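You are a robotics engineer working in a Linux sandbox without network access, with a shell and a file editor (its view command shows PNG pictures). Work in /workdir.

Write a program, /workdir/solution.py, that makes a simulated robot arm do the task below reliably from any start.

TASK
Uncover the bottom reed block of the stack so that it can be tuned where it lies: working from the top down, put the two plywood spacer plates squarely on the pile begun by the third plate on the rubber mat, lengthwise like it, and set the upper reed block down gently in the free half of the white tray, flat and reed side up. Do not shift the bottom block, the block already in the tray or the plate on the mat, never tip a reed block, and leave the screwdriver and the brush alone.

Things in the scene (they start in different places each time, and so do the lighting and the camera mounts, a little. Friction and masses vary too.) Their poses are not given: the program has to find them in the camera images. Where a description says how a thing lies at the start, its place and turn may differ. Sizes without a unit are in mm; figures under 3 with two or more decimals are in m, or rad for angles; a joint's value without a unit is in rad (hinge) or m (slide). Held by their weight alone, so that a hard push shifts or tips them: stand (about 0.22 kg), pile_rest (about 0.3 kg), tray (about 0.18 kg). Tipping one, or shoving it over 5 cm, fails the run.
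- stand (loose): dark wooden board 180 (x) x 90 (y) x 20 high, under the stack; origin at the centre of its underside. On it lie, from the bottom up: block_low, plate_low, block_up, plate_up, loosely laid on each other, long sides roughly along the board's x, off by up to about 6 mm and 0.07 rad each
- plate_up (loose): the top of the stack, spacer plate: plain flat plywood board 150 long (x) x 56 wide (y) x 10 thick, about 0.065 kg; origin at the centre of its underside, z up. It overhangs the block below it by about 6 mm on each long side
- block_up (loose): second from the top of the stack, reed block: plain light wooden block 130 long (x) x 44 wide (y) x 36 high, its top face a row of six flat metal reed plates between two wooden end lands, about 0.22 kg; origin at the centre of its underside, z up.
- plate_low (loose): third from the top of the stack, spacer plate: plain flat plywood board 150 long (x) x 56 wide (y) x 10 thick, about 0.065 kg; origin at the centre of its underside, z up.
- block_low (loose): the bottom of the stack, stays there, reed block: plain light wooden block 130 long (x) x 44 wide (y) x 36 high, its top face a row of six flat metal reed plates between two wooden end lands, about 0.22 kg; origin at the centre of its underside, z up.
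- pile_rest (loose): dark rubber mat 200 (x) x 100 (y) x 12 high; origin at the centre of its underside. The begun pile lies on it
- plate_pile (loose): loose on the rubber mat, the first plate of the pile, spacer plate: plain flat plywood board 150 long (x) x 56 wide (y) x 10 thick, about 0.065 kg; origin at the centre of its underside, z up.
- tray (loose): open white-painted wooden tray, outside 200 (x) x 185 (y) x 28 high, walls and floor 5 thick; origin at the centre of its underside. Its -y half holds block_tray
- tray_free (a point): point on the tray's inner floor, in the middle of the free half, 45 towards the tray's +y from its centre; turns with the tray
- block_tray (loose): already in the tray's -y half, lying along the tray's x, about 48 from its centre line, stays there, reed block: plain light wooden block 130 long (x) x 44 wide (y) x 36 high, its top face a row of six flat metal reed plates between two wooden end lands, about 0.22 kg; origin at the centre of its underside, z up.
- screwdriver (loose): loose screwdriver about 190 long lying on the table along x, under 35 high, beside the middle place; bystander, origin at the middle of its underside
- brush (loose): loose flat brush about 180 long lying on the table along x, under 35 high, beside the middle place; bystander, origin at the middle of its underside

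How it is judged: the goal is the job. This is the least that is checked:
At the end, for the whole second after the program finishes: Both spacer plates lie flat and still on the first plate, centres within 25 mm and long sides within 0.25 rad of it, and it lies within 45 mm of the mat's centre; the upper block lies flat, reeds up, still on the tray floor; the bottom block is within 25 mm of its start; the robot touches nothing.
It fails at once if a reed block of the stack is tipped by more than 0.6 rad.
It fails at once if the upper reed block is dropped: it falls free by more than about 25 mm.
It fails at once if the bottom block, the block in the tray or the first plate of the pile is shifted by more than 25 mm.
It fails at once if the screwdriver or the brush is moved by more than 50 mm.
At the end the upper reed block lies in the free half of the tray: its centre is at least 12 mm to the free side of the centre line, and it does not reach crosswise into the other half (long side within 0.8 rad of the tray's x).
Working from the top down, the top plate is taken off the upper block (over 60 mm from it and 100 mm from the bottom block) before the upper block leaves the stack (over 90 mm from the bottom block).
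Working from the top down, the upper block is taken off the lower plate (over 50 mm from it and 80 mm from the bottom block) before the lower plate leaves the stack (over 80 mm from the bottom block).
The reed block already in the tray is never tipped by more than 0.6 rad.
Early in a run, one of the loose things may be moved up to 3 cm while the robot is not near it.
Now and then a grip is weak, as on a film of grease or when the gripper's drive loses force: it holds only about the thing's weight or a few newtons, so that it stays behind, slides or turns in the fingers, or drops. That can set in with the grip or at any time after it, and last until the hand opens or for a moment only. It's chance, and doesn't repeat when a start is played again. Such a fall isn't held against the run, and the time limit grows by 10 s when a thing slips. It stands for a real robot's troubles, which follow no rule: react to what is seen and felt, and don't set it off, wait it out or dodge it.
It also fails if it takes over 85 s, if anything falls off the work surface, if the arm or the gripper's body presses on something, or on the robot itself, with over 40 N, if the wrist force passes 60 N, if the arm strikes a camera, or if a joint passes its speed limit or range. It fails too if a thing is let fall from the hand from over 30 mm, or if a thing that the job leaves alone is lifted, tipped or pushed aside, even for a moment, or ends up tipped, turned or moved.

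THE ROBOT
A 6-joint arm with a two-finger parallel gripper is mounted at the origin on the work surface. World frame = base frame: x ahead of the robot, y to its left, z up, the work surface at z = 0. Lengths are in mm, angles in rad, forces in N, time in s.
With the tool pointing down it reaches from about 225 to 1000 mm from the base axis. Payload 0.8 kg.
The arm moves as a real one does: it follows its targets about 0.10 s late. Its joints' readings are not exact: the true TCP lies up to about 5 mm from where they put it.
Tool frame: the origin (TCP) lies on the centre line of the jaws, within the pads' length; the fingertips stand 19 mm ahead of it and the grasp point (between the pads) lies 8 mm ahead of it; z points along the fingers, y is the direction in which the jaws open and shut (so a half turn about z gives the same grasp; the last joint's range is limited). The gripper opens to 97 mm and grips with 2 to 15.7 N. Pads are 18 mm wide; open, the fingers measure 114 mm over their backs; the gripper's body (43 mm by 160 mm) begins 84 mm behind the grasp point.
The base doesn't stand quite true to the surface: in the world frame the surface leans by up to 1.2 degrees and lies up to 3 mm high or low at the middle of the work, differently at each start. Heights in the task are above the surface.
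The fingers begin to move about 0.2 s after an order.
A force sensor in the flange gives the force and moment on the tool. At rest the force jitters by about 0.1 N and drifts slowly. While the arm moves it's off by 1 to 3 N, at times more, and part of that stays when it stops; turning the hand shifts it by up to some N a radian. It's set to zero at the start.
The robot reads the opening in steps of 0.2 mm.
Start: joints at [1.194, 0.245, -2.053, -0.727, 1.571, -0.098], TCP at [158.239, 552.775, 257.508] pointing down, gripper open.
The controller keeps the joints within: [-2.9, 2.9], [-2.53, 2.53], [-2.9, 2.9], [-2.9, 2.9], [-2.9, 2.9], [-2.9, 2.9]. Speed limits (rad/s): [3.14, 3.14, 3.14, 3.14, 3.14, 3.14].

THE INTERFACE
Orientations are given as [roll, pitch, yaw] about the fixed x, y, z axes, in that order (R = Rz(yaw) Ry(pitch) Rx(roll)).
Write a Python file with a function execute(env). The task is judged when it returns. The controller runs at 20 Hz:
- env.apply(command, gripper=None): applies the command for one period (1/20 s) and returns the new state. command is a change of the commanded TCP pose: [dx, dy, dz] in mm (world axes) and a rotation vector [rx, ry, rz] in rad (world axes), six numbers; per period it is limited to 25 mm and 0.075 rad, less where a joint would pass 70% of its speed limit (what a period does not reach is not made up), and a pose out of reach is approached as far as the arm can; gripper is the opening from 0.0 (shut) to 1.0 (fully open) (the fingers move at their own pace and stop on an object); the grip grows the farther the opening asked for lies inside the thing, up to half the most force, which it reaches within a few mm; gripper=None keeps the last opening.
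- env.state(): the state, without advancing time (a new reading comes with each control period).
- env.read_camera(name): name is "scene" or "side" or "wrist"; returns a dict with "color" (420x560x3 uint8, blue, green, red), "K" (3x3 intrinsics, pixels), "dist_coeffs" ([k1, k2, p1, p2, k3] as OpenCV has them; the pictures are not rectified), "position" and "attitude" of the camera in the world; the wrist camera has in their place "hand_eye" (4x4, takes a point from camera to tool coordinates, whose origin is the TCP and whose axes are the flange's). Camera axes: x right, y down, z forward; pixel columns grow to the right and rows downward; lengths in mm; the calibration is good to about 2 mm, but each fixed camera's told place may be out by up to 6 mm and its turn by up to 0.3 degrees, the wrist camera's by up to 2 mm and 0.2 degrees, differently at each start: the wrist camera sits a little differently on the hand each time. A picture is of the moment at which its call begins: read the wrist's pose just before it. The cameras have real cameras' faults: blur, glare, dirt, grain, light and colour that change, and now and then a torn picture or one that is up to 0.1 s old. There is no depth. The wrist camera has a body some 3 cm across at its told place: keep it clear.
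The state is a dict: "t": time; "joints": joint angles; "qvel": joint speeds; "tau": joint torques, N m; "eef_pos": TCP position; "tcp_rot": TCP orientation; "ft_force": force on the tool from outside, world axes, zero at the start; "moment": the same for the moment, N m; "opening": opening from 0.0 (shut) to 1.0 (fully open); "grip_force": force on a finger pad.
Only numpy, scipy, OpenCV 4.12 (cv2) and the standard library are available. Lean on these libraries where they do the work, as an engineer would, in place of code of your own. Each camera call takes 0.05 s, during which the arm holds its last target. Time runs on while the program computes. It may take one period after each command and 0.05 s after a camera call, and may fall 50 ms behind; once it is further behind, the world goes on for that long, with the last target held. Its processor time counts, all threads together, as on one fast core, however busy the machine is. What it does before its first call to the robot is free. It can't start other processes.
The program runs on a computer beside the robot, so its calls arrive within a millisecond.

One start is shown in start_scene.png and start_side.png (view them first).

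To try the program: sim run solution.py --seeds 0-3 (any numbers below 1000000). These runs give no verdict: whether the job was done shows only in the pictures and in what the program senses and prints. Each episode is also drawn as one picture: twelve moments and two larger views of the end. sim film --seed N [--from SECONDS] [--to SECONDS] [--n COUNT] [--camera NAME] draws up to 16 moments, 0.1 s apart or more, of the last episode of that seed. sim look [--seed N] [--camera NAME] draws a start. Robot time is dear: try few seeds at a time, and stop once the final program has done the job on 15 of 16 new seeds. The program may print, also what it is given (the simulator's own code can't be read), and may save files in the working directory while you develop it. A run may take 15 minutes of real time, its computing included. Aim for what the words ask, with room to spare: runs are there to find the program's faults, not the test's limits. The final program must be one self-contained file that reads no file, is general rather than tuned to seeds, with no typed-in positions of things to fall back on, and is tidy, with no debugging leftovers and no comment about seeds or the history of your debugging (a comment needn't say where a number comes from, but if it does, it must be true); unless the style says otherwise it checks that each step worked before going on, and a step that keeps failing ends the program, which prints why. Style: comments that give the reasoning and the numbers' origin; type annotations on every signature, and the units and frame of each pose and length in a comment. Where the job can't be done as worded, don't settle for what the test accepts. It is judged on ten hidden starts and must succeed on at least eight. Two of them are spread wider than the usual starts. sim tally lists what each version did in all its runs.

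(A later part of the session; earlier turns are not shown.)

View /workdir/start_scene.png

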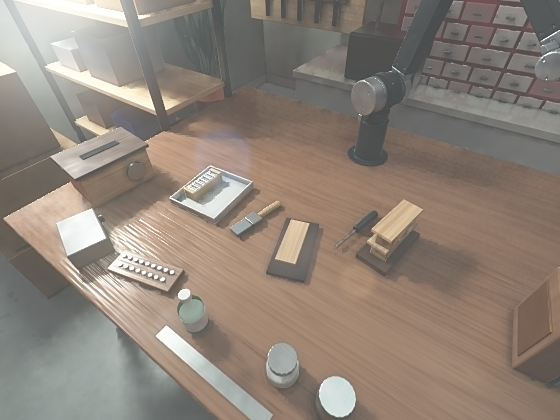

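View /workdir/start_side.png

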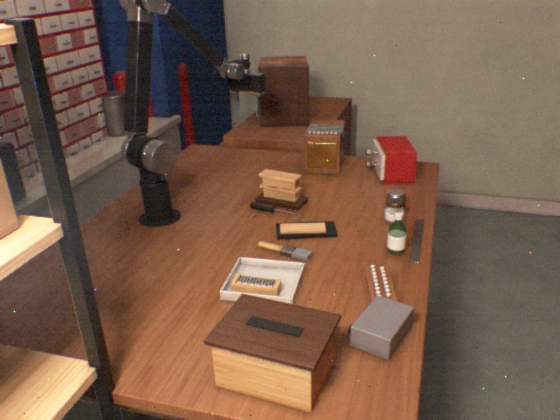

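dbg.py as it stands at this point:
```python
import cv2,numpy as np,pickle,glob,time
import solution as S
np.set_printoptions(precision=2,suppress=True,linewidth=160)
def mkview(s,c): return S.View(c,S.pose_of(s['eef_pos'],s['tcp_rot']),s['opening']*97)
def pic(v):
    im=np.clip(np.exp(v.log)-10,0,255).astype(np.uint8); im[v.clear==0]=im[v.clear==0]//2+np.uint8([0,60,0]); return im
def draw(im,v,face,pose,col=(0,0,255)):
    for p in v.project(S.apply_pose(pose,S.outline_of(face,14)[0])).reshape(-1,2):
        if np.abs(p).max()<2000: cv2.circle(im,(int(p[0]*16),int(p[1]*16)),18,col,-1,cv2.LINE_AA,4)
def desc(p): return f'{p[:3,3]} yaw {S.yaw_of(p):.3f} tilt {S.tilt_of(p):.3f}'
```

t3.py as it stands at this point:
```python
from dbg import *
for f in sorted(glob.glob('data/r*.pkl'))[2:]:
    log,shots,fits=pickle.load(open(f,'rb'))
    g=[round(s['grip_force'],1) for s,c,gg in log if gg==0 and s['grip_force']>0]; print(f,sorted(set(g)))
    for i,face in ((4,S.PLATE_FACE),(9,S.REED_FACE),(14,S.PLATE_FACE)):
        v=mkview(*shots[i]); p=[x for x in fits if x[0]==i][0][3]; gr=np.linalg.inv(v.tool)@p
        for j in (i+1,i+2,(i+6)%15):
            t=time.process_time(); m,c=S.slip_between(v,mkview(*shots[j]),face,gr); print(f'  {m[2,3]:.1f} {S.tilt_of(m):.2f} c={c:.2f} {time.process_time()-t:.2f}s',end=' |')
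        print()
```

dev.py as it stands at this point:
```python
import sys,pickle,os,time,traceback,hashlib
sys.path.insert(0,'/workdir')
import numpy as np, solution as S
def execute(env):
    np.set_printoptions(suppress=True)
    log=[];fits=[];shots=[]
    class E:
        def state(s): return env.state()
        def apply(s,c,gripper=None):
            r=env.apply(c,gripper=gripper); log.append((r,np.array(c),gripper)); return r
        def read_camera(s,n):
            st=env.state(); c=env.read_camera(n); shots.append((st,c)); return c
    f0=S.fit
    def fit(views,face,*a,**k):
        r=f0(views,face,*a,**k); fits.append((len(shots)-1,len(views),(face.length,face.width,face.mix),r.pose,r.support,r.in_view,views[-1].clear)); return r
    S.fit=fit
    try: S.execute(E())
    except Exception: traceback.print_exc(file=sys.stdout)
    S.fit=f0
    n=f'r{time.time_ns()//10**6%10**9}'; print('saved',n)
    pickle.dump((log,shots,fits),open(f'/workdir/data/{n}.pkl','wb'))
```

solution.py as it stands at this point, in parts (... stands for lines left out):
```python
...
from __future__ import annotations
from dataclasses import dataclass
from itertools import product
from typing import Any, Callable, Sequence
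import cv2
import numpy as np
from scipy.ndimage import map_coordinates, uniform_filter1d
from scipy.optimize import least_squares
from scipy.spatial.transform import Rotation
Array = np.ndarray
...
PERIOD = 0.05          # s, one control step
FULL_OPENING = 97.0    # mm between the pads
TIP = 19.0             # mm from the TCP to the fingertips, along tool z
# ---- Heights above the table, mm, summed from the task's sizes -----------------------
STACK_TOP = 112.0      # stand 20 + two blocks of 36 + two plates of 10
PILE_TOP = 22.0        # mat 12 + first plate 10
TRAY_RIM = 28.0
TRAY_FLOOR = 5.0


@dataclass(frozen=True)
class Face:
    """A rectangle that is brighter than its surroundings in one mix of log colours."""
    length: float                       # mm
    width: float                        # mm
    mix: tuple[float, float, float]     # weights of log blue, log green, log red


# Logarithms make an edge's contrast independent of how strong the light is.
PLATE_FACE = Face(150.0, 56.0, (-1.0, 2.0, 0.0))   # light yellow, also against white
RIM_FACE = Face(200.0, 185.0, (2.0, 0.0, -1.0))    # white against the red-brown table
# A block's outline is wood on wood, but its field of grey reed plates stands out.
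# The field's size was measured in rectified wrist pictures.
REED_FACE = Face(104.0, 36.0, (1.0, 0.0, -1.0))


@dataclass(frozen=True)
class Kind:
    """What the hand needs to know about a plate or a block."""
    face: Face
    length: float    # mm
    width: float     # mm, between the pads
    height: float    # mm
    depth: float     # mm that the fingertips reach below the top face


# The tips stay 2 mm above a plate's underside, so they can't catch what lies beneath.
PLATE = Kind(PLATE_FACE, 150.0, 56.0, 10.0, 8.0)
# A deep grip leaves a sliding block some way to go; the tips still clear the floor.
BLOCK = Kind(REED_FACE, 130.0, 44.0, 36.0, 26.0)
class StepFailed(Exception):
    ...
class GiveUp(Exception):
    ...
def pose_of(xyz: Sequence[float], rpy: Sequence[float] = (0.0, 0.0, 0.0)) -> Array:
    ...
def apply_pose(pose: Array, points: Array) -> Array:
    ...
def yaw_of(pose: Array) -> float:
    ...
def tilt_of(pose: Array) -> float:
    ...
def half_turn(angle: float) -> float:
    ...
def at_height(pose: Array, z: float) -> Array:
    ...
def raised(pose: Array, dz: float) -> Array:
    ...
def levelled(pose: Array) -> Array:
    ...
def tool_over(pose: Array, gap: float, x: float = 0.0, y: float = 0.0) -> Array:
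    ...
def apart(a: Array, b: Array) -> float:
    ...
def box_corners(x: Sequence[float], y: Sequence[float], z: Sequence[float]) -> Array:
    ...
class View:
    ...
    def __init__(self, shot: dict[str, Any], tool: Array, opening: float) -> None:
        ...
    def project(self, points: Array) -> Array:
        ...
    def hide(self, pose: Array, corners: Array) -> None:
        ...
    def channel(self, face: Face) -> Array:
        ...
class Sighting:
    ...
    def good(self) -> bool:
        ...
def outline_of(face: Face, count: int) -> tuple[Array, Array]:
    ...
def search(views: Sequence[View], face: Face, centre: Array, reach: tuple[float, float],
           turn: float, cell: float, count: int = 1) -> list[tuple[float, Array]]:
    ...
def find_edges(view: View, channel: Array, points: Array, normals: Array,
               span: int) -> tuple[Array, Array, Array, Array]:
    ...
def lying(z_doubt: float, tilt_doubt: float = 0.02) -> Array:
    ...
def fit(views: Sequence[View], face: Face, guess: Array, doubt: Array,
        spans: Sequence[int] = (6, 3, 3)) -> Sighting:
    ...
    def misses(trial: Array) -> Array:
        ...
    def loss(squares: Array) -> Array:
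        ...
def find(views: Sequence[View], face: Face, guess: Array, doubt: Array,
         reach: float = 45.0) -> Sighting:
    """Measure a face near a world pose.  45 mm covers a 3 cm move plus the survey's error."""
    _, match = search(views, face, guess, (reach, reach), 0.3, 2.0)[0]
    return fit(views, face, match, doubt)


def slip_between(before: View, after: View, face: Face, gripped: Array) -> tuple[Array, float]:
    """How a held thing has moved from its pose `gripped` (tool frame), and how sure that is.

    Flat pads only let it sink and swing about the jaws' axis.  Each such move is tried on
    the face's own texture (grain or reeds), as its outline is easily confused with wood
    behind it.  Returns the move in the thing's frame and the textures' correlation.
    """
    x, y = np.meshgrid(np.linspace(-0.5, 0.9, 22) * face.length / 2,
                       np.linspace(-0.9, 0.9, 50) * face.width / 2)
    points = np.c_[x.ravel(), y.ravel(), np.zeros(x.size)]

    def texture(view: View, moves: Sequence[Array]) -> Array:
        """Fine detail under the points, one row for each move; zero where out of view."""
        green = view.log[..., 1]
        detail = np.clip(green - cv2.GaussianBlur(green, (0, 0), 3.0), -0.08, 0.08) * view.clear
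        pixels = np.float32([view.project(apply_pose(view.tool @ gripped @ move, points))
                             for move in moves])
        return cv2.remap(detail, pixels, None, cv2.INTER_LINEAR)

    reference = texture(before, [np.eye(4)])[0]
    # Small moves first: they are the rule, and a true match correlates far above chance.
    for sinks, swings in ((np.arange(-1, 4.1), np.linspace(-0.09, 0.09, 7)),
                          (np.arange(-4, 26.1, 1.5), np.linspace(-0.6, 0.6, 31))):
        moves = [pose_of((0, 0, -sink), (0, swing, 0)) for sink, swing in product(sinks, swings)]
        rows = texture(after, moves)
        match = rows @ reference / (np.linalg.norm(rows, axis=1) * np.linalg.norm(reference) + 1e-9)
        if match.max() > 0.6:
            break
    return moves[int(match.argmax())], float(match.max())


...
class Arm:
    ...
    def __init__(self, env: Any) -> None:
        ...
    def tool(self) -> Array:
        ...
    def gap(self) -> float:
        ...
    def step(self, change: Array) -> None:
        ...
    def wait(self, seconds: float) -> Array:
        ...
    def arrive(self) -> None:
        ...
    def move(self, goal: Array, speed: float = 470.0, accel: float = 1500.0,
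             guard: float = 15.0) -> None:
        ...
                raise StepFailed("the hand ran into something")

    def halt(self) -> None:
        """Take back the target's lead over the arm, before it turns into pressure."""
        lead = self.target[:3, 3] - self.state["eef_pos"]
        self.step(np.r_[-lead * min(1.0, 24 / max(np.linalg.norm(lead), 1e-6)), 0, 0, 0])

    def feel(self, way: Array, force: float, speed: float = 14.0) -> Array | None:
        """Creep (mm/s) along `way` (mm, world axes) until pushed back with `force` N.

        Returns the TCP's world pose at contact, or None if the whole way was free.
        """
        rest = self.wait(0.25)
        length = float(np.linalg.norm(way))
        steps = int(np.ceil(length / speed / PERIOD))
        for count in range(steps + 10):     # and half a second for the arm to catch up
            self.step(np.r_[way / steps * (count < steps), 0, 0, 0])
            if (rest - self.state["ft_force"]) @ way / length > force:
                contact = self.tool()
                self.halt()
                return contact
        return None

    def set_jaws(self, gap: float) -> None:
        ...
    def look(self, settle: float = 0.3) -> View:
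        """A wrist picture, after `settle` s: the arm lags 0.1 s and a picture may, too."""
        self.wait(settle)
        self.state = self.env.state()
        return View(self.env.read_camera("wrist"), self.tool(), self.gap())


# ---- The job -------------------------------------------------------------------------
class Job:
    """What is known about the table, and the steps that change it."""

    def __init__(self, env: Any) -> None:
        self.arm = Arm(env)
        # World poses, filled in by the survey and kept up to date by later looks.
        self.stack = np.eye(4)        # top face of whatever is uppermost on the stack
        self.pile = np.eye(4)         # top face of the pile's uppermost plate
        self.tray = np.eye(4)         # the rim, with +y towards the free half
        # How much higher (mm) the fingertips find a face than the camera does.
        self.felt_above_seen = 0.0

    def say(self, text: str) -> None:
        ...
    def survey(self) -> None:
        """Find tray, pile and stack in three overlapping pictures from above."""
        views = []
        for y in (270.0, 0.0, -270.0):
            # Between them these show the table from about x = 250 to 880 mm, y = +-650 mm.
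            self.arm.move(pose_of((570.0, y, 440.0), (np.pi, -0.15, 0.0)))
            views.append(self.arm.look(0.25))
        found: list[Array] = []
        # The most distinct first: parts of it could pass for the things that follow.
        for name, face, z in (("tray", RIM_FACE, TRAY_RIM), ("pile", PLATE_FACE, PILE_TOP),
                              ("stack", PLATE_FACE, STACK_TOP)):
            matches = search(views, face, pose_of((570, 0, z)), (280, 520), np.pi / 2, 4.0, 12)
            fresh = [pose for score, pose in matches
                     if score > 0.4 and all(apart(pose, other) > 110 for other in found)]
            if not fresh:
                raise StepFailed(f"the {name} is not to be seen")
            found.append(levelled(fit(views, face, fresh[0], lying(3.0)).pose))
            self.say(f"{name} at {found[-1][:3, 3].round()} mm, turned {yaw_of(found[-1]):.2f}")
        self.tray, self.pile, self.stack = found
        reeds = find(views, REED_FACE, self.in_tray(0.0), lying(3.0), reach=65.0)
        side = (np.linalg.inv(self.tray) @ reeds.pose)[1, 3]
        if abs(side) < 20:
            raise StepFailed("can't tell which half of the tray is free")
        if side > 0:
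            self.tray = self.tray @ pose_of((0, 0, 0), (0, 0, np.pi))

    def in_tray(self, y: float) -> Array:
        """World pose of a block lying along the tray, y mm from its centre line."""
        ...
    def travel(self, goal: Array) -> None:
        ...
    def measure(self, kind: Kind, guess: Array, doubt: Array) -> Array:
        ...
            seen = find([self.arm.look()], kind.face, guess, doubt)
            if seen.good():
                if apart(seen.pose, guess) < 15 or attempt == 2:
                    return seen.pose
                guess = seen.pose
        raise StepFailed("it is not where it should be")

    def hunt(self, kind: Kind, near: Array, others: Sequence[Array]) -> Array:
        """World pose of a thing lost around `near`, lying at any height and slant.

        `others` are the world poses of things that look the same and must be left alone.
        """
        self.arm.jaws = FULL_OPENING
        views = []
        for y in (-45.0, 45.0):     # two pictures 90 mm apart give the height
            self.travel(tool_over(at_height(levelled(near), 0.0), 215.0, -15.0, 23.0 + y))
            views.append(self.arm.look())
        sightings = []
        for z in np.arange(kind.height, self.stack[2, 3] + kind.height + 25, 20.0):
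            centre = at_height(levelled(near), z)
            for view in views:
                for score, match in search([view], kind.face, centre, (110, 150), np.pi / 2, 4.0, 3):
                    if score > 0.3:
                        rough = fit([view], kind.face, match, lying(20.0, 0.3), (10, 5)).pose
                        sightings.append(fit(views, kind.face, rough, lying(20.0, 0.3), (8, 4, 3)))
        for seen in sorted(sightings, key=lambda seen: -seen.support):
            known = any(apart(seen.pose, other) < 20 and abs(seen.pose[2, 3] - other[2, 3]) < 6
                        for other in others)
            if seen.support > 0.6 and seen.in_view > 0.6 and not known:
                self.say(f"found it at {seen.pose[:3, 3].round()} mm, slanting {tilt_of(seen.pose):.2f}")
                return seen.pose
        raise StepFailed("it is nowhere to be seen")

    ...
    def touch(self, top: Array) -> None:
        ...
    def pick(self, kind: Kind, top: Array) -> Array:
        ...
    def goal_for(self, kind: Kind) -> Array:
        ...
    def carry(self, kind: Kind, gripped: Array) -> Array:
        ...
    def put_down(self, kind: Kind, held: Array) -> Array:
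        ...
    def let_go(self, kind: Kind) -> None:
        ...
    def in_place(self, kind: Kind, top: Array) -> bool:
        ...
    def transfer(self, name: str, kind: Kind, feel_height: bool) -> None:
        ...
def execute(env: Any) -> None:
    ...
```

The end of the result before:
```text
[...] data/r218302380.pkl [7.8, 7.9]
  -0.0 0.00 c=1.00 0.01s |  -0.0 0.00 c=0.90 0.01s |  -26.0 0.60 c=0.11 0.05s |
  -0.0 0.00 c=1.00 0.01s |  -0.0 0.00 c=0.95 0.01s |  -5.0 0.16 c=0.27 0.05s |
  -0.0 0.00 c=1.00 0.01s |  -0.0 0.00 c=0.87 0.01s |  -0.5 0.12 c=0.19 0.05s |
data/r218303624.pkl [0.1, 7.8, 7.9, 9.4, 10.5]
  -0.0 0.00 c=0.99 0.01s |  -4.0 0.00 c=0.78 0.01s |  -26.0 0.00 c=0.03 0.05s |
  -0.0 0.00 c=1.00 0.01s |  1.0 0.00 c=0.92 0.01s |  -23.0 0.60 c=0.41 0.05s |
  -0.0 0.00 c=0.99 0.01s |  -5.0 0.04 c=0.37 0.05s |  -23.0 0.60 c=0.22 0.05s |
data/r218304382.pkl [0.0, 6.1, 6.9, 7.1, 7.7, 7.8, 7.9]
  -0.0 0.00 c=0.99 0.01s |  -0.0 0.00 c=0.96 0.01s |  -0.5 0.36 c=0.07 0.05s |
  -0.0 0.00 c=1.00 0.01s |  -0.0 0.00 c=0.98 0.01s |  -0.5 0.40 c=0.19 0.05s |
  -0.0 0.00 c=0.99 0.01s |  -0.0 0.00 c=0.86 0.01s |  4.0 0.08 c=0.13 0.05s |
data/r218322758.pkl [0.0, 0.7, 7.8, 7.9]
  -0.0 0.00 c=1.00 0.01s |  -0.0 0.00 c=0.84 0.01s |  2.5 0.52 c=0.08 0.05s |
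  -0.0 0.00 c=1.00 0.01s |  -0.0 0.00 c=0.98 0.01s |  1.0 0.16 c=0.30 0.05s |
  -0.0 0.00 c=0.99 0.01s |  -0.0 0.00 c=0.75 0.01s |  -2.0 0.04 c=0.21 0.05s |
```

```bash
cd /workdir; python3 - <<'E'
from dbg import *
log,shots,fits=pickle.load(open('data/r218303624.pkl','rb'))
cv2.imwrite('pics/a.png',np.vstack([np.hstack([cv2.resize(shots[j][1]['color'][60:,80:400],None,fx=2,fy=2) for j in (i,i+1,i+2)]) for i in (4,14)]))
print([(round(s['t'],2),round(s['grip_force'],1),round(s['opening']*97,1)) for s,c,g in log if g==0 and s['grip_force']>0 and abs(s['grip_force']-7.85)>.2])
for i,face in ((4,S.PLATE_FACE),(14,S.PLATE_FACE)):
  for j in (i,i+1,i+2):
    a=shots[i][1]['color'][110:230,150:270,1].astype(np.float32); b=shots[j][1]['color'][110:230,150:270,1].astype(np.float32)
    print(shots[j][0]['t'],shots[j][0]['opening']*97,cv2.phaseCorrelate(a,b,cv2.createHanningWindow((120,120),cv2.CV_32F)))
E
```

View /workdir/pics/a.png

```text
[(36.96, 0.1, 59.9), (42.81, 9.4, 56.2), (42.86, 10.5, 56.2)]
12.9083 56.21800952775476 ((-8.778329174674582e-10, -7.105427357601002e-15), 1.0000000043098884)
13.7083 56.21800952775476 ((0.009604895326276619, -0.05736922220478391), 0.5636544993188646)
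16.0083 56.21800952775476 ((1.7059306293379422, -0.17798802127813929), 0.43764141665564643)
37.2083 56.21800952775476 ((7.105427357601002e-15, 5.4640736379951704e-12), 1.0000000001715346)
38.0083 56.21800952775476 ((-0.020813964007345476, -1.6514786668184485), 0.5309866335656908)
40.3583 56.21800952775476 ((1.3646854880802906, -0.23150877027716632), 0.4254290208551619)
```

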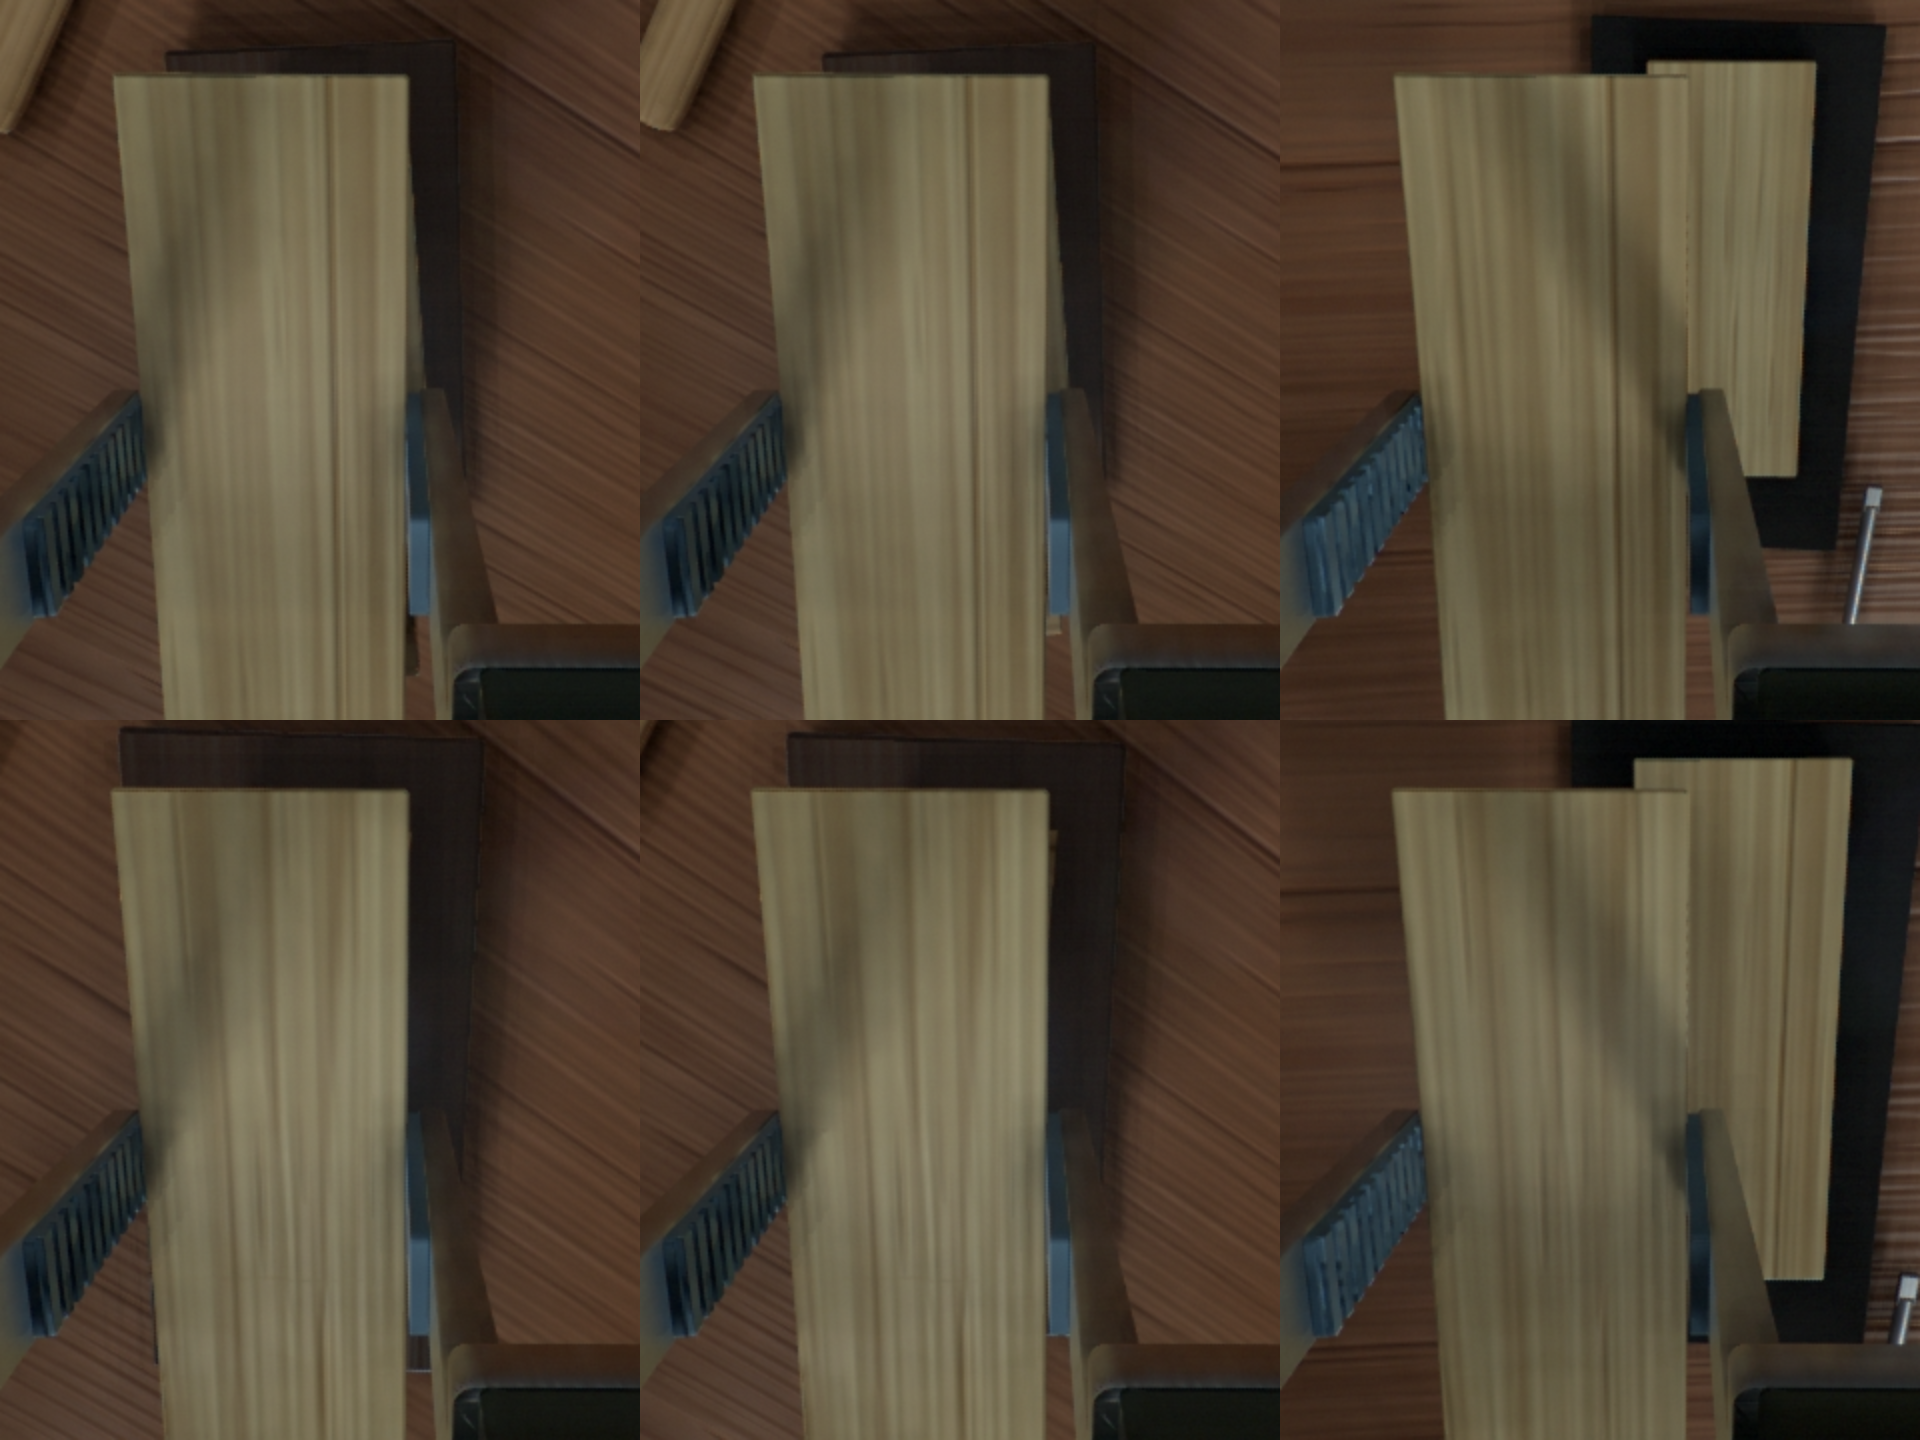

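```bash
cd /workdir; cp solution.py /tmp/s0.py; for v in "view.log[..., 2] - view.log[..., 0]" "view.log[..., 2] - view.log[..., 1]"; do python3 - "$v" <<'E'
import sys
s=open('/tmp/s0.py').read()
s=s.replace("green = view.log[..., 1]","green = "+sys.argv[1])
open('solution.py','w').write(s)
E
echo $v; OMP_NUM_THREADS=1 python3 t3.py | grep -v data; done; cp /tmp/s0.py solution.py
```

```text
view.log[..., 2] - view.log[..., 0]
  -0.0 0.00 c=0.98 0.02s |  1.0 0.06 c=0.66 0.02s |  4.0 0.56 c=0.03 0.06s |
  -0.0 0.00 c=0.99 0.01s |  -0.0 0.00 c=0.95 0.01s |  -18.5 0.08 c=0.30 0.05s |
  -0.0 0.00 c=0.98 0.01s |  1.0 0.00 c=0.48 0.05s |  4.0 0.16 c=0.02 0.05s |
  -0.0 0.00 c=0.97 0.02s |  -0.0 0.00 c=0.83 0.01s |  -21.5 0.04 c=0.06 0.05s |
  -0.0 0.00 c=0.99 0.01s |  -0.0 0.00 c=0.91 0.02s |  4.0 0.44 c=0.20 0.05s |
  -0.0 0.00 c=0.97 0.02s |  -1.0 0.00 c=0.83 0.01s |  4.0 0.04 c=0.13 0.05s |
  -0.0 0.00 c=0.92 0.01s |  -3.0 0.03 c=0.81 0.01s |  -0.5 0.60 c=0.10 0.05s |
  -0.0 0.00 c=0.99 0.01s |  1.0 0.00 c=0.78 0.02s |  -9.5 0.32 c=0.34 0.06s |
  -0.0 0.00 c=0.90 0.01s |  -2.0 0.04 c=0.53 0.05s |  -24.5 0.52 c=0.20 0.05s |
  -0.0 0.00 c=0.94 0.01s |  -0.0 0.00 c=0.94 0.01s |  -12.5 0.52 c=0.09 0.05s |
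  -0.0 0.00 c=0.99 0.01s |  -0.0 0.00 c=0.96 0.01s |  -23.0 0.16 c=0.15 0.05s |
  -0.0 0.00 c=0.96 0.01s |  -0.0 0.00 c=0.93 0.01s |  4.0 0.08 c=0.20 0.05s |
  -0.0 0.00 c=0.96 0.01s |  -0.0 0.00 c=0.87 0.01s |  -15.5 0.24 c=0.09 0.05s |
  -0.0 0.00 c=1.00 0.01s |  -0.0 0.00 c=0.90 0.01s |  -6.5 0.08 c=0.18 0.05s |
  -0.0 0.00 c=0.96 0.01s |  -0.0 0.00 c=0.85 0.01s |  -0.5 0.04 c=0.09 0.05s |
view.log[..., 2] - view.log[..., 1]
  -0.0 0.00 c=0.97 0.02s |  -0.0 0.03 c=0.75 0.01s |  4.0 0.28 c=0.02 0.06s |
  -0.0 0.00 c=0.98 0.01s |  -0.0 0.00 c=0.94 0.01s |  -18.5 0.08 c=0.27 0.05s |
  -0.0 0.00 c=0.97 0.01s |  -0.0 0.00 c=0.61 0.01s |  -20.0 0.16 c=0.09 0.05s |
  -0.0 0.00 c=0.94 0.01s |  -0.0 0.00 c=0.82 0.01s |  -26.0 0.12 c=0.05 0.05s |
  -0.0 0.00 c=0.98 0.01s |  -0.0 0.00 c=0.92 0.01s |  4.0 0.44 c=0.18 0.05s |
  -0.0 0.00 c=0.93 0.01s |  -1.0 0.00 c=0.79 0.01s |  4.0 0.04 c=0.13 0.05s |
  -0.0 0.00 c=0.85 0.01s |  -2.0 0.00 c=0.75 0.01s |  -0.5 0.60 c=0.11 0.05s |
  -0.0 0.00 c=0.97 0.01s |  -0.0 0.00 c=0.79 0.01s |  4.0 0.48 c=0.33 0.05s |
  -0.0 0.00 c=0.80 0.01s |  -2.0 0.03 c=0.60 0.01s |  -23.0 0.56 c=0.19 0.05s |
  -0.0 0.00 c=0.93 0.01s |  -0.0 0.00 c=0.92 0.01s |  -0.5 0.48 c=0.10 0.05s |
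  -0.0 0.00 c=0.97 0.01s |  -0.0 0.00 c=0.95 0.01s |  -23.0 0.16 c=0.15 0.05s |
  -0.0 0.00 c=0.94 0.01s |  -0.0 0.00 c=0.88 0.01s |  4.0 0.08 c=0.18 0.05s |
  -0.0 0.00 c=0.92 0.01s |  -0.0 0.00 c=0.84 0.01s |  -6.5 0.00 c=0.07 0.05s |
  -0.0 0.00 c=0.99 0.01s |  -0.0 0.00 c=0.93 0.01s |  -6.5 0.08 c=0.19 0.05s |
  -0.0 0.00 c=0.92 0.01s |  -0.0 0.00 c=0.80 0.01s |  -26.0 0.32 c=0.11 0.05s |
```

```bash
cd /workdir; python3 - <<'E'
s=open('solution.py').read()
s=s.replace('''-> tuple[Array, float]:
    """How a held thing has moved from its pose `gripped` (tool frame), and how sure that is.
''','''-> Array | None:
    """How a held thing has moved from its pose `gripped` (tool frame) between two pictures.
''').replace("Returns the move in the thing's frame and the textures' correlation.","Returns the move in the thing's own frame, or None if none matches.")
s=s.replace('''    # Small moves first: they are the rule, and a true match correlates far above chance.
''','''    # Small moves first, as they are the rule.  Unrelated pictures correlate up to 0.4.
''').replace('''        if match.max() > 0.6:
            break
    return moves[int(match.argmax())], float(match.max())
''','''        if match.max() > 0.6:
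            return moves[int(match.argmax())]
    return None
''')
s=s.replace('''        self.tray = np.eye(4)         # the rim, with +y towards the free half
''','''        self.tray = np.eye(4)         # the rim, with +y towards the free half
        self.tray_block = np.eye(4)   # top face of the block that is there from the start
''')
s=s.replace('''        reeds = find(views, REED_FACE, self.in_tray(0.0), lying(3.0), reach=65.0)
        side = (np.linalg.inv(self.tray) @ reeds.pose)[1, 3]
        if abs(side) < 20:''','''        self.tray_block = find(views, REED_FACE, self.in_tray(0.0), lying(3.0), reach=65.0).pose
        side = (np.linalg.inv(self.tray) @ self.tray_block)[1, 3]
        if abs(side) < 8:''')
s=s.replace('''            self.tray = self.tray @ pose_of((0, 0, 0), (0, 0, np.pi))
''','''            self.tray = self.tray @ pose_of((0, 0, 0), (0, 0, np.pi))
        # A held plate hides too much of the pile to tell its height, so take that now.
        self.pile = self.measure(PLATE, self.pile, lying(5.0))
''')
a=s.index("    def hunt(self"); 
s=s[:a]+'''    def hunt(self, kind: Kind, near: Array) -> Array:
        """World pose of a thing lost around the world pose `near`, at any height and slant."""
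        self.arm.jaws = FULL_OPENING
        views = []
        for y in (-45.0, 45.0):     # two pictures 90 mm apart give the height
            self.travel(tool_over(at_height(levelled(near), 0.0), 215.0, -15.0, 23.0 + y))
            views.append(self.arm.look())
        sightings = []
        # Rough matches in each picture alone, from table to stack height, then a joint fit.
        for view, z in product(views, np.arange(kind.height, self.stack[2, 3] + kind.height + 20, 25)):
            plane = at_height(levelled(near), z)
            for score, match in search([view], kind.face, plane, (110, 150), np.pi / 2, 4.0, 3):
                if score > 0.3:
                    rough = fit([view], kind.face, match, lying(20.0, 0.3), (10, 5)).pose
                    sightings.append(fit(views, kind.face, rough, lying(20.0, 0.3), (8, 4, 3)))
        for seen in sorted(sightings, key=lambda seen: -seen.support):
            if seen.support > 0.6 and seen.in_view > 0.6 and not self.is_another(kind, seen.pose):
                self.say(f"found it at {seen.pose[:3, 3].round()} mm, "
                         f"slanting {tilt_of(seen.pose):.2f} rad")
                return seen.pose
        raise StepFailed("it is nowhere to be seen")

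    def is_another(self, kind: Kind, top: Array) -> bool:
        """Whether a face (world pose) is that of a look-alike, which must be left alone."""
        # Two of a kind can't lie within 40 mm at one height, nor within half a thickness.
        if kind is PLATE:
            others = [self.pile, raised(self.stack, -BLOCK.height)]
        else:
            others = [self.tray_block, raised(self.stack, -PLATE.height)]
        return any(apart(top, other) < 40 and top[2, 3] < other[2, 3] + kind.height / 2
                   for other in others)

    # -- Handling --
    def touch(self, top: Array) -> None:
        """Feel a top face (world pose, as seen) to learn the camera's error in height."""
        self.arm.jaws = 20.0
        self.arm.move(tool_over(top, 8.0))
        self.arm.set_jaws(20.0)
        contact = self.arm.feel(-16.0 * top[:3, 2], 3.0, speed=11.0)
        if contact is None:
            raise StepFailed("felt nothing where its top was seen")
        self.felt_above_seen = (np.linalg.inv(top) @ contact)[2, 3] - TIP
        self.say(f"felt the top {self.felt_above_seen:+.1f} mm from where it was seen")
        self.arm.move(tool_over(top, 8.0))

    def pick(self, kind: Kind, top: Array) -> Grip:
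        """Grip a thing (world pose, as seen) across its middle and lift it a little."""
        arm = self.arm
        arm.jaws = kind.width + 20
        arm.move(tool_over(top, 8.0))
        arm.set_jaws(kind.width + 20)
        arm.arrive()
        arm.move(tool_over(top, self.felt_above_seen - kind.depth), speed=60.0, guard=7.0)
        arm.arrive()
        arm.set_jaws(0.0)
        if abs(arm.gap() - kind.width) > 4:
            raise StepFailed(f"the fingers shut to {arm.gap():.0f} mm")
        arm.held_gap = arm.gap()
        # Shutting centres the thing, which may shift and turn it a little, sideways only.
        view = arm.look(0.05)
        centred = fit([view], kind.face, top, np.array([0.1, 2.0, 0.2, 0.003, 0.003, 0.015]))
        grip = Grip(np.linalg.inv(view.tool) @ centred.pose, view)
        # A trial lift: if the grip is weak, the thing is still right over its support.
        arm.move(raised(arm.target, 15.0), accel=400.0)
        slip = slip_between(view, arm.look(), kind.face, grip.pose)
        if slip is None or slip[2, 3] < -2.5 or tilt_of(slip) > 0.07:
            arm.feel(np.array([0.0, 0.0, -15.0]), 4.0, speed=20.0)
            arm.held_gap = None
            raise StepFailed("it slides in the fingers")
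        return grip

    def goal_for(self, kind: Kind) -> Array:
        """World pose that the thing should end in."""
        # Just short of the half's middle (45 mm), for the finger on the wall's side.
        return levelled(raised(self.pile, PLATE.height)) if kind is PLATE else self.in_tray(43.0)

    def carry(self, kind: Kind, grip: Grip) -> tuple[Array, bool]:
        """Bring the held thing near its place and measure that place anew.

        Returns the thing's pose in the tool and whether the camera could confirm it.
        """
        arm = self.arm
        to_tool = np.linalg.inv(grip.pose)
        # Low, so that a fall is short, but 25 mm above pile and tray block (up to 42 mm).
        lane = max((arm.target @ grip.pose)[2, 3], 67.0 + kind.height)
        arm.move(at_height(arm.target @ grip.pose, lane) @ to_tool, accel=700.0)
        # A held plate would hide the pile from straight above, so it waits to one side.
        aside = pose_of((-10.0, 42.0 if kind is PLATE else 0.0, 0.0))
        for attempt in range(3):
            # A block landing at 300 mm/s has under half the energy it takes to topple it.
            arm.move(at_height(self.goal_for(kind) @ aside, lane + 25 * attempt) @ to_tool,
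                     speed=300.0, accel=700.0)
            view = arm.look()
            slip = slip_between(grip.view, view, kind.face, grip.pose)
            held = grip.pose if slip is None else grip.pose @ slip
            if slip is None:
                self.say("can't tell how it lies in the fingers")
            elif slip[2, 3] < -2.5 or tilt_of(slip) > 0.07:
                self.say(f"it has sunk {-slip[2, 3]:.0f} mm and swung {tilt_of(slip):.2f} rad")
            x, y = kind.length / 2 + 2, kind.width / 2 + 1.5
            view.hide(view.tool @ held, box_corners((-x, x), (-y, y), (0, -kind.height)))
            if kind is PLATE:
                seen = find([view], PLATE_FACE, self.pile, lying(1.0))
                self.pile = seen.pose if seen.good() else self.pile
            else:
                seen = find([view], RIM_FACE, self.tray, lying(5.0))
                self.tray = seen.pose if seen.good() else self.tray
            if seen.good():
                return held, slip is not None
        raise GiveUp("the place to put it is not to be seen")

    def put_down(self, kind: Kind, held: Array, sure: bool) -> None:
        """Lower the held thing (pose in the tool) until it rests, and let go."""
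        arm = self.arm
        goal, to_tool = self.goal_for(kind), np.linalg.inv(held)
        # The last stretch is felt: 9 mm covers the errors, more if it may hang lower.
        margin = 9.0 if sure else 25.0
        # Line up first, where a block's underside still clears the tray's rim.
        arm.move(raised(goal, 26.0 + margin) @ to_tool, accel=700.0)
        arm.move(raised(goal, margin) @ to_tool, accel=600.0, guard=8.0)
        # More than the thing's weight (0.6 or 2.2 N), so that it then stands on its own.
        contact = arm.feel(np.array([0.0, 0.0, -margin - 12]), 2.5 if kind is PLATE else 3.5)
        if contact is None:
            # It can't be lower than its place: a weak grip let it slide up the pads.
            self.say("felt no firm contact")
        self.let_go(kind)

    def let_go(self, kind: Kind) -> None:
        """Open just enough to be free, and draw the fingers back past the top face."""
        arm = self.arm
        arm.held_gap = None
        if arm.gap() > kind.width - 6:
            arm.set_jaws(max(kind.width + 11, arm.gap()))
        arm.move(arm.target @ pose_of((0, 0, -kind.depth - 20)))

    def in_place(self, kind: Kind, top: Array) -> bool:
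        """Whether a thing (world pose) lies as the job asks."""
        goal = self.goal_for(kind)
        x, y, _ = (np.linalg.inv(goal) @ top)[:3, 3]
        turn = abs(half_turn(yaw_of(top) - yaw_of(goal)))
        self.say(f"it lies {x:+.1f}, {y:+.1f} mm and {turn:.3f} rad from its place, "
                 f"slanting {tilt_of(top):.3f} rad")
        if tilt_of(top) > 0.08:
            return False
        if kind is PLATE:
            return np.hypot(x, y) < 6 and turn < 0.06
        return abs(x) < 35 and abs(y) < 20 and turn < 0.2     # in the free half

    def transfer(self, name: str, kind: Kind, touch_first: bool) -> None:
        """Move the stack's top thing to its place, going after it if it gets away."""
        arm = self.arm
        # After the first touch the stack's heights follow from the things' thicknesses.
        top = levelled(self.measure(kind, self.stack, lying(5.0 if touch_first else 0.3)))
        if not touch_first:
            top = at_height(top, self.stack[2, 3])
        self.stack = raised(top, -kind.height)
        grip: Grip | None = None
        for _ in range(6):
            expected: Array | None = top     # where to look next; None if it was lost on the way
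            try:
                if grip is None:
                    if touch_first:
                        self.touch(top)
                    grip = self.pick(kind, top)
                expected = None
                self.put_down(kind, *self.carry(kind, grip))
                expected = self.goal_for(kind)
            except StepFailed as reason:
                self.say(f"{name}: {reason}")
                if arm.held_gap is not None:     # still held: never let go in mid-air
                    arm.move(raised(arm.target, 20.0))
                    continue
                self.let_go(kind)
            grip = None
            seen = self.relocate(kind, expected)
            if self.in_place(kind, seen):
                self.say(f"{name} is in place")
                self.pile = seen if kind is PLATE else self.pile
                return
            # A plate leaves little room for an error in height, so a new height is felt.
            touch_first = kind is PLATE and abs(seen[2, 3] - top[2, 3]) > 4
            top = levelled(seen) if tilt_of(seen) < 0.06 else seen
        raise GiveUp(f"the {name} could not be put in place")

    def relocate(self, kind: Kind, expected: Array | None) -> Array:
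        """World pose of the thing just let go or lost: where expected, or else nearby."""
        near = self.arm.tool()
        for attempt in range(3):
            try:
                guess = expected if expected is not None and attempt == 0 else self.hunt(kind, near)
                top = self.measure(kind, guess, lying(3.0, 0.02 if guess is expected else 0.1))
                if not self.is_another(kind, top):
                    return top
            except StepFailed as reason:
                self.say(str(reason))
        raise GiveUp("the thing in hand was lost and can't be found")


def execute(env: Any) -> None:
    """Do the job, or print why it was given up."""
    cv2.setNumThreads(1)     # processor time counts over all threads
    job = Job(env)
    try:
        job.survey()
        job.transfer("top plate", PLATE, touch_first=True)
        job.transfer("upper block", BLOCK, touch_first=False)
        job.transfer("lower plate", PLATE, touch_first=False)
    except (StepFailed, GiveUp) as reason:
        job.say(f"giving up: {reason}")
'''
s=s.replace('''# ---- The job ----''','''@dataclass
class Grip:
    """A thing as it was taken up."""
    pose: Array     # its top face, tool frame
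    view: View      # the picture to compare later ones with


# ---- The job ----''')
open('solution.py','w').write(s)
d=open('dev.py').read()
d=d.replace("def execute(env):","def execute(env,drops={}):\n    st={'n':0,'t':None,'on':False,'w':0}")
d=d.replace("            r=env.apply(c,gripper=gripper);","""            now=env.state(); g=gripper; masked=False
            if gripper==0 and now['grip_force']>5 and not st['on']: st.update(n=st['n']+1,t=now['t'],on=True,w=now['opening'])
            if gripper>0: st['on']=False
            if st['on'] and st['n'] in drops:
                dt=now['t']-st['t']-drops[st['n']]
                if 0<dt<0.22: g=st['w']+0.03
                masked=True
            r=env.apply(c,gripper=g)
            if masked: r=dict(r); r['opening']=min(r['opening'],st['w'])
            pass;""").replace("st=env.state(); c=env.read_camera(n); shots.append((st,c))","s0=env.state(); c=env.read_camera(n); shots.append((s0,c))")
open('dev.py','w').write(d)
E
mk(){ printf "import sys\nsys.path.insert(0,'/workdir')\nimport dev\ndef execute(env): dev.execute(env,$2)\n" > $1; }
mk inj1.py "{1:2.2,3:0.5}"; mk inj2.py "{2:2.0}"; sim run inj1.py --seeds 10-11;  sim run inj2.py --seeds 12-13
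```

```text
seed 10: ran (80.29 s, 2.44 s of it while the program computed)
  peaks (forces smoothed over 0.04 s; joint_speed as a share of its limit): {'wrist_N': 33.49, 'joint_speed': 0.42}
  printed:
      4.5 s  tray at [536. -26.  27.] mm, turned -0.06
      4.5 s  pile at [ 559. -424.   21.] mm, turned 0.36
      4.5 s  stack at [607. 308. 114.] mm, turned -0.42
     12.8 s  felt the top +1.0 mm from where it was seen
     18.3 s  top plate: it slipped out of the fingers
     20.3 s  found it at [585. 100.  14.] mm, slanting 0.01 rad
     23.2 s  it lies +217.0, +478.2 mm and 0.478 rad from its place, slanting 0.013 rad
     23.7 s  top plate: the hand ran into something
     25.1 s  it lies +216.9, +478.3 mm and 0.479 rad from its place, slanting 0.002 rad
     29.5 s  top plate: it slides in the fingers
     30.9 s  it lies +218.8, +480.7 mm and 0.478 rad from its place, slanting 0.002 rad
     34.4 s  top plate: it slipped out of the fingers
     35.3 s  it lies +221.7, +483.3 mm and 0.478 rad from its place, slanting 0.003 rad
     46.0 s  it lies +0.5, +0.9 mm and 0.002 rad from its place, slanting 0.011 rad
     46.0 s  top plate is in place
     54.9 s  upper block: it slides in the fingers
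     56.4 s  it lies +57.9, +299.1 mm and 0.315 rad from its place, slanting 0.005 rad
     65.5 s  it lies +2.8, +1.2 mm and 0.003 rad from its place, slanting 0.009 rad
     65.5 s  upper block is in place
     78.9 s  it lies +0.5, -0.4 mm and 0.001 rad from its place, slanting 0.010 rad
     78.9 s  lower plate is in place
    saved r218591557
seed 11: ran (69.17 s, 2.27 s of it while the program computed)
  peaks (forces smoothed over 0.04 s; joint_speed as a share of its limit): {'wrist_N': 14.14, 'joint_speed': 0.45}
  printed:
      4.5 s  tray at [ 573. -373.   29.] mm, turned 0.01
      4.5 s  pile at [488. 277.  19.] mm, turned -0.27
      4.5 s  stack at [519.  92. 108.] mm, turned -0.52
     12.1 s  felt the top +1.4 mm from where it was seen
     17.4 s  can't tell how it lies in the fingers
     17.5 s  top plate: it slipped out of the fingers
     19.6 s  found it at [493. 359.  13.] mm, slanting 0.07 rad
     21.9 s  it lies -16.3, +76.9 mm and 0.235 rad from its place, slanting 0.137 rad
     24.1 s  felt the top -0.0 mm from where it was seen
     34.1 s  it lies +0.3, +0.9 mm and 0.001 rad from its place, slanting 0.010 rad
     34.1 s  top plate is in place
     40.4 s  upper block: it slides in the fingers
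     41.9 s  it lies -50.4, +431.6 mm and 0.599 rad from its place, slanting 0.008 rad
     52.4 s  it lies +0.6, +0.1 mm and 0.003 rad from its place, slanting 0.011 rad
     52.4 s  upper block is in place
     57.9 s  lower plate: it slipped out of the fingers
     58.9 s  it lies +81.7, -166.5 mm and 0.233 rad from its place, slanting 0.012 rad
     67.8 s  it lies +0.9, +1.1 mm and 0.004 rad from its place, slanting 0.013 rad
     67.8 s  lower plate is in place
    saved r218583276
seed 10 drawn, picture: /workdir/pics/film_16_10.png
seed 11 drawn, picture: /workdir/pics/film_16_11.png
2 run
seed 12: ran (61.09 s, 0.99 s of it while the program computed)
  peaks (forces smoothed over 0.04 s; joint_speed as a share of its limit): {'wrist_N': 13.52, 'joint_speed': 0.32}
  printed:
      4.5 s  tray at [604. 138.  30.] mm, turned 0.02
      4.5 s  pile at [ 424. -353.   25.] mm, turned -0.25
      4.5 s  stack at [536. 444. 114.] mm, turned 0.17
     13.3 s  felt the top -0.9 mm from where it was seen
     25.2 s  it lies -1.3, +1.0 mm and 0.008 rad from its place, slanting 0.016 rad
     25.2 s  top plate is in place
     34.9 s  upper block: it slides in the fingers
     36.4 s  it lies -63.4, +271.7 mm and 0.092 rad from its place, slanting 0.010 rad
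     46.3 s  it lies +2.6, +1.3 mm and 0.000 rad from its place, slanting 0.005 rad
     46.3 s  upper block is in place
     59.7 s  it lies +0.3, +0.1 mm and 0.004 rad from its place, slanting 0.017 rad
     59.7 s  lower plate is in place
    saved r218633291
seed 13: ran (54.18 s, 1.72 s of it while the program computed)
  peaks (forces smoothed over 0.04 s; joint_speed as a share of its limit): {'wrist_N': 23.63, 'joint_speed': 0.29}
  printed:
      4.5 s  tray at [657.   3.  27.] mm, turned 0.13
      4.5 s  pile at [ 534. -228.   22.] mm, turned -0.34
      4.5 s  stack at [499. 400. 113.] mm, turned -0.20
     12.5 s  felt the top -0.6 mm from where it was seen
     23.6 s  it lies -0.1, +0.3 mm and 0.004 rad from its place, slanting 0.008 rad
     23.6 s  top plate is in place
     32.9 s  upper block: it slipped out of the fingers
     35.0 s  found it at [599. 123.  38.] mm, slanting 0.02 rad
     37.1 s  it lies -42.9, +83.8 mm and 0.113 rad from its place, slanting 0.011 rad
     38.7 s  upper block: the hand ran into something
     39.8 s  it lies -43.3, +83.8 mm and 0.115 rad from its place, slanting 0.008 rad
     42.0 s  upper block: the hand ran into something
     43.1 s  it lies -43.3, +83.8 mm and 0.116 rad from its place, slanting 0.007 rad
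     45.3 s  upper block: the hand ran into something
     46.3 s  it lies -43.1, +83.8 mm and 0.119 rad from its place, slanting 0.008 rad
     48.5 s  upper block: the hand ran into something
     49.6 s  it lies -43.4, +83.9 mm and 0.119 rad from its place, slanting 0.008 rad
     51.8 s  upper block: the hand ran into something
     52.8 s  it lies -43.2, +83.9 mm and 0.122 rad from its place, slanting 0.009 rad
     52.8 s  giving up: the upper block could not be put in place
    saved r218628100
seed 12 drawn, picture: /workdir/pics/film_18_12.png
seed 13 drawn, picture: /workdir/pics/film_18_13.png
2 run
```

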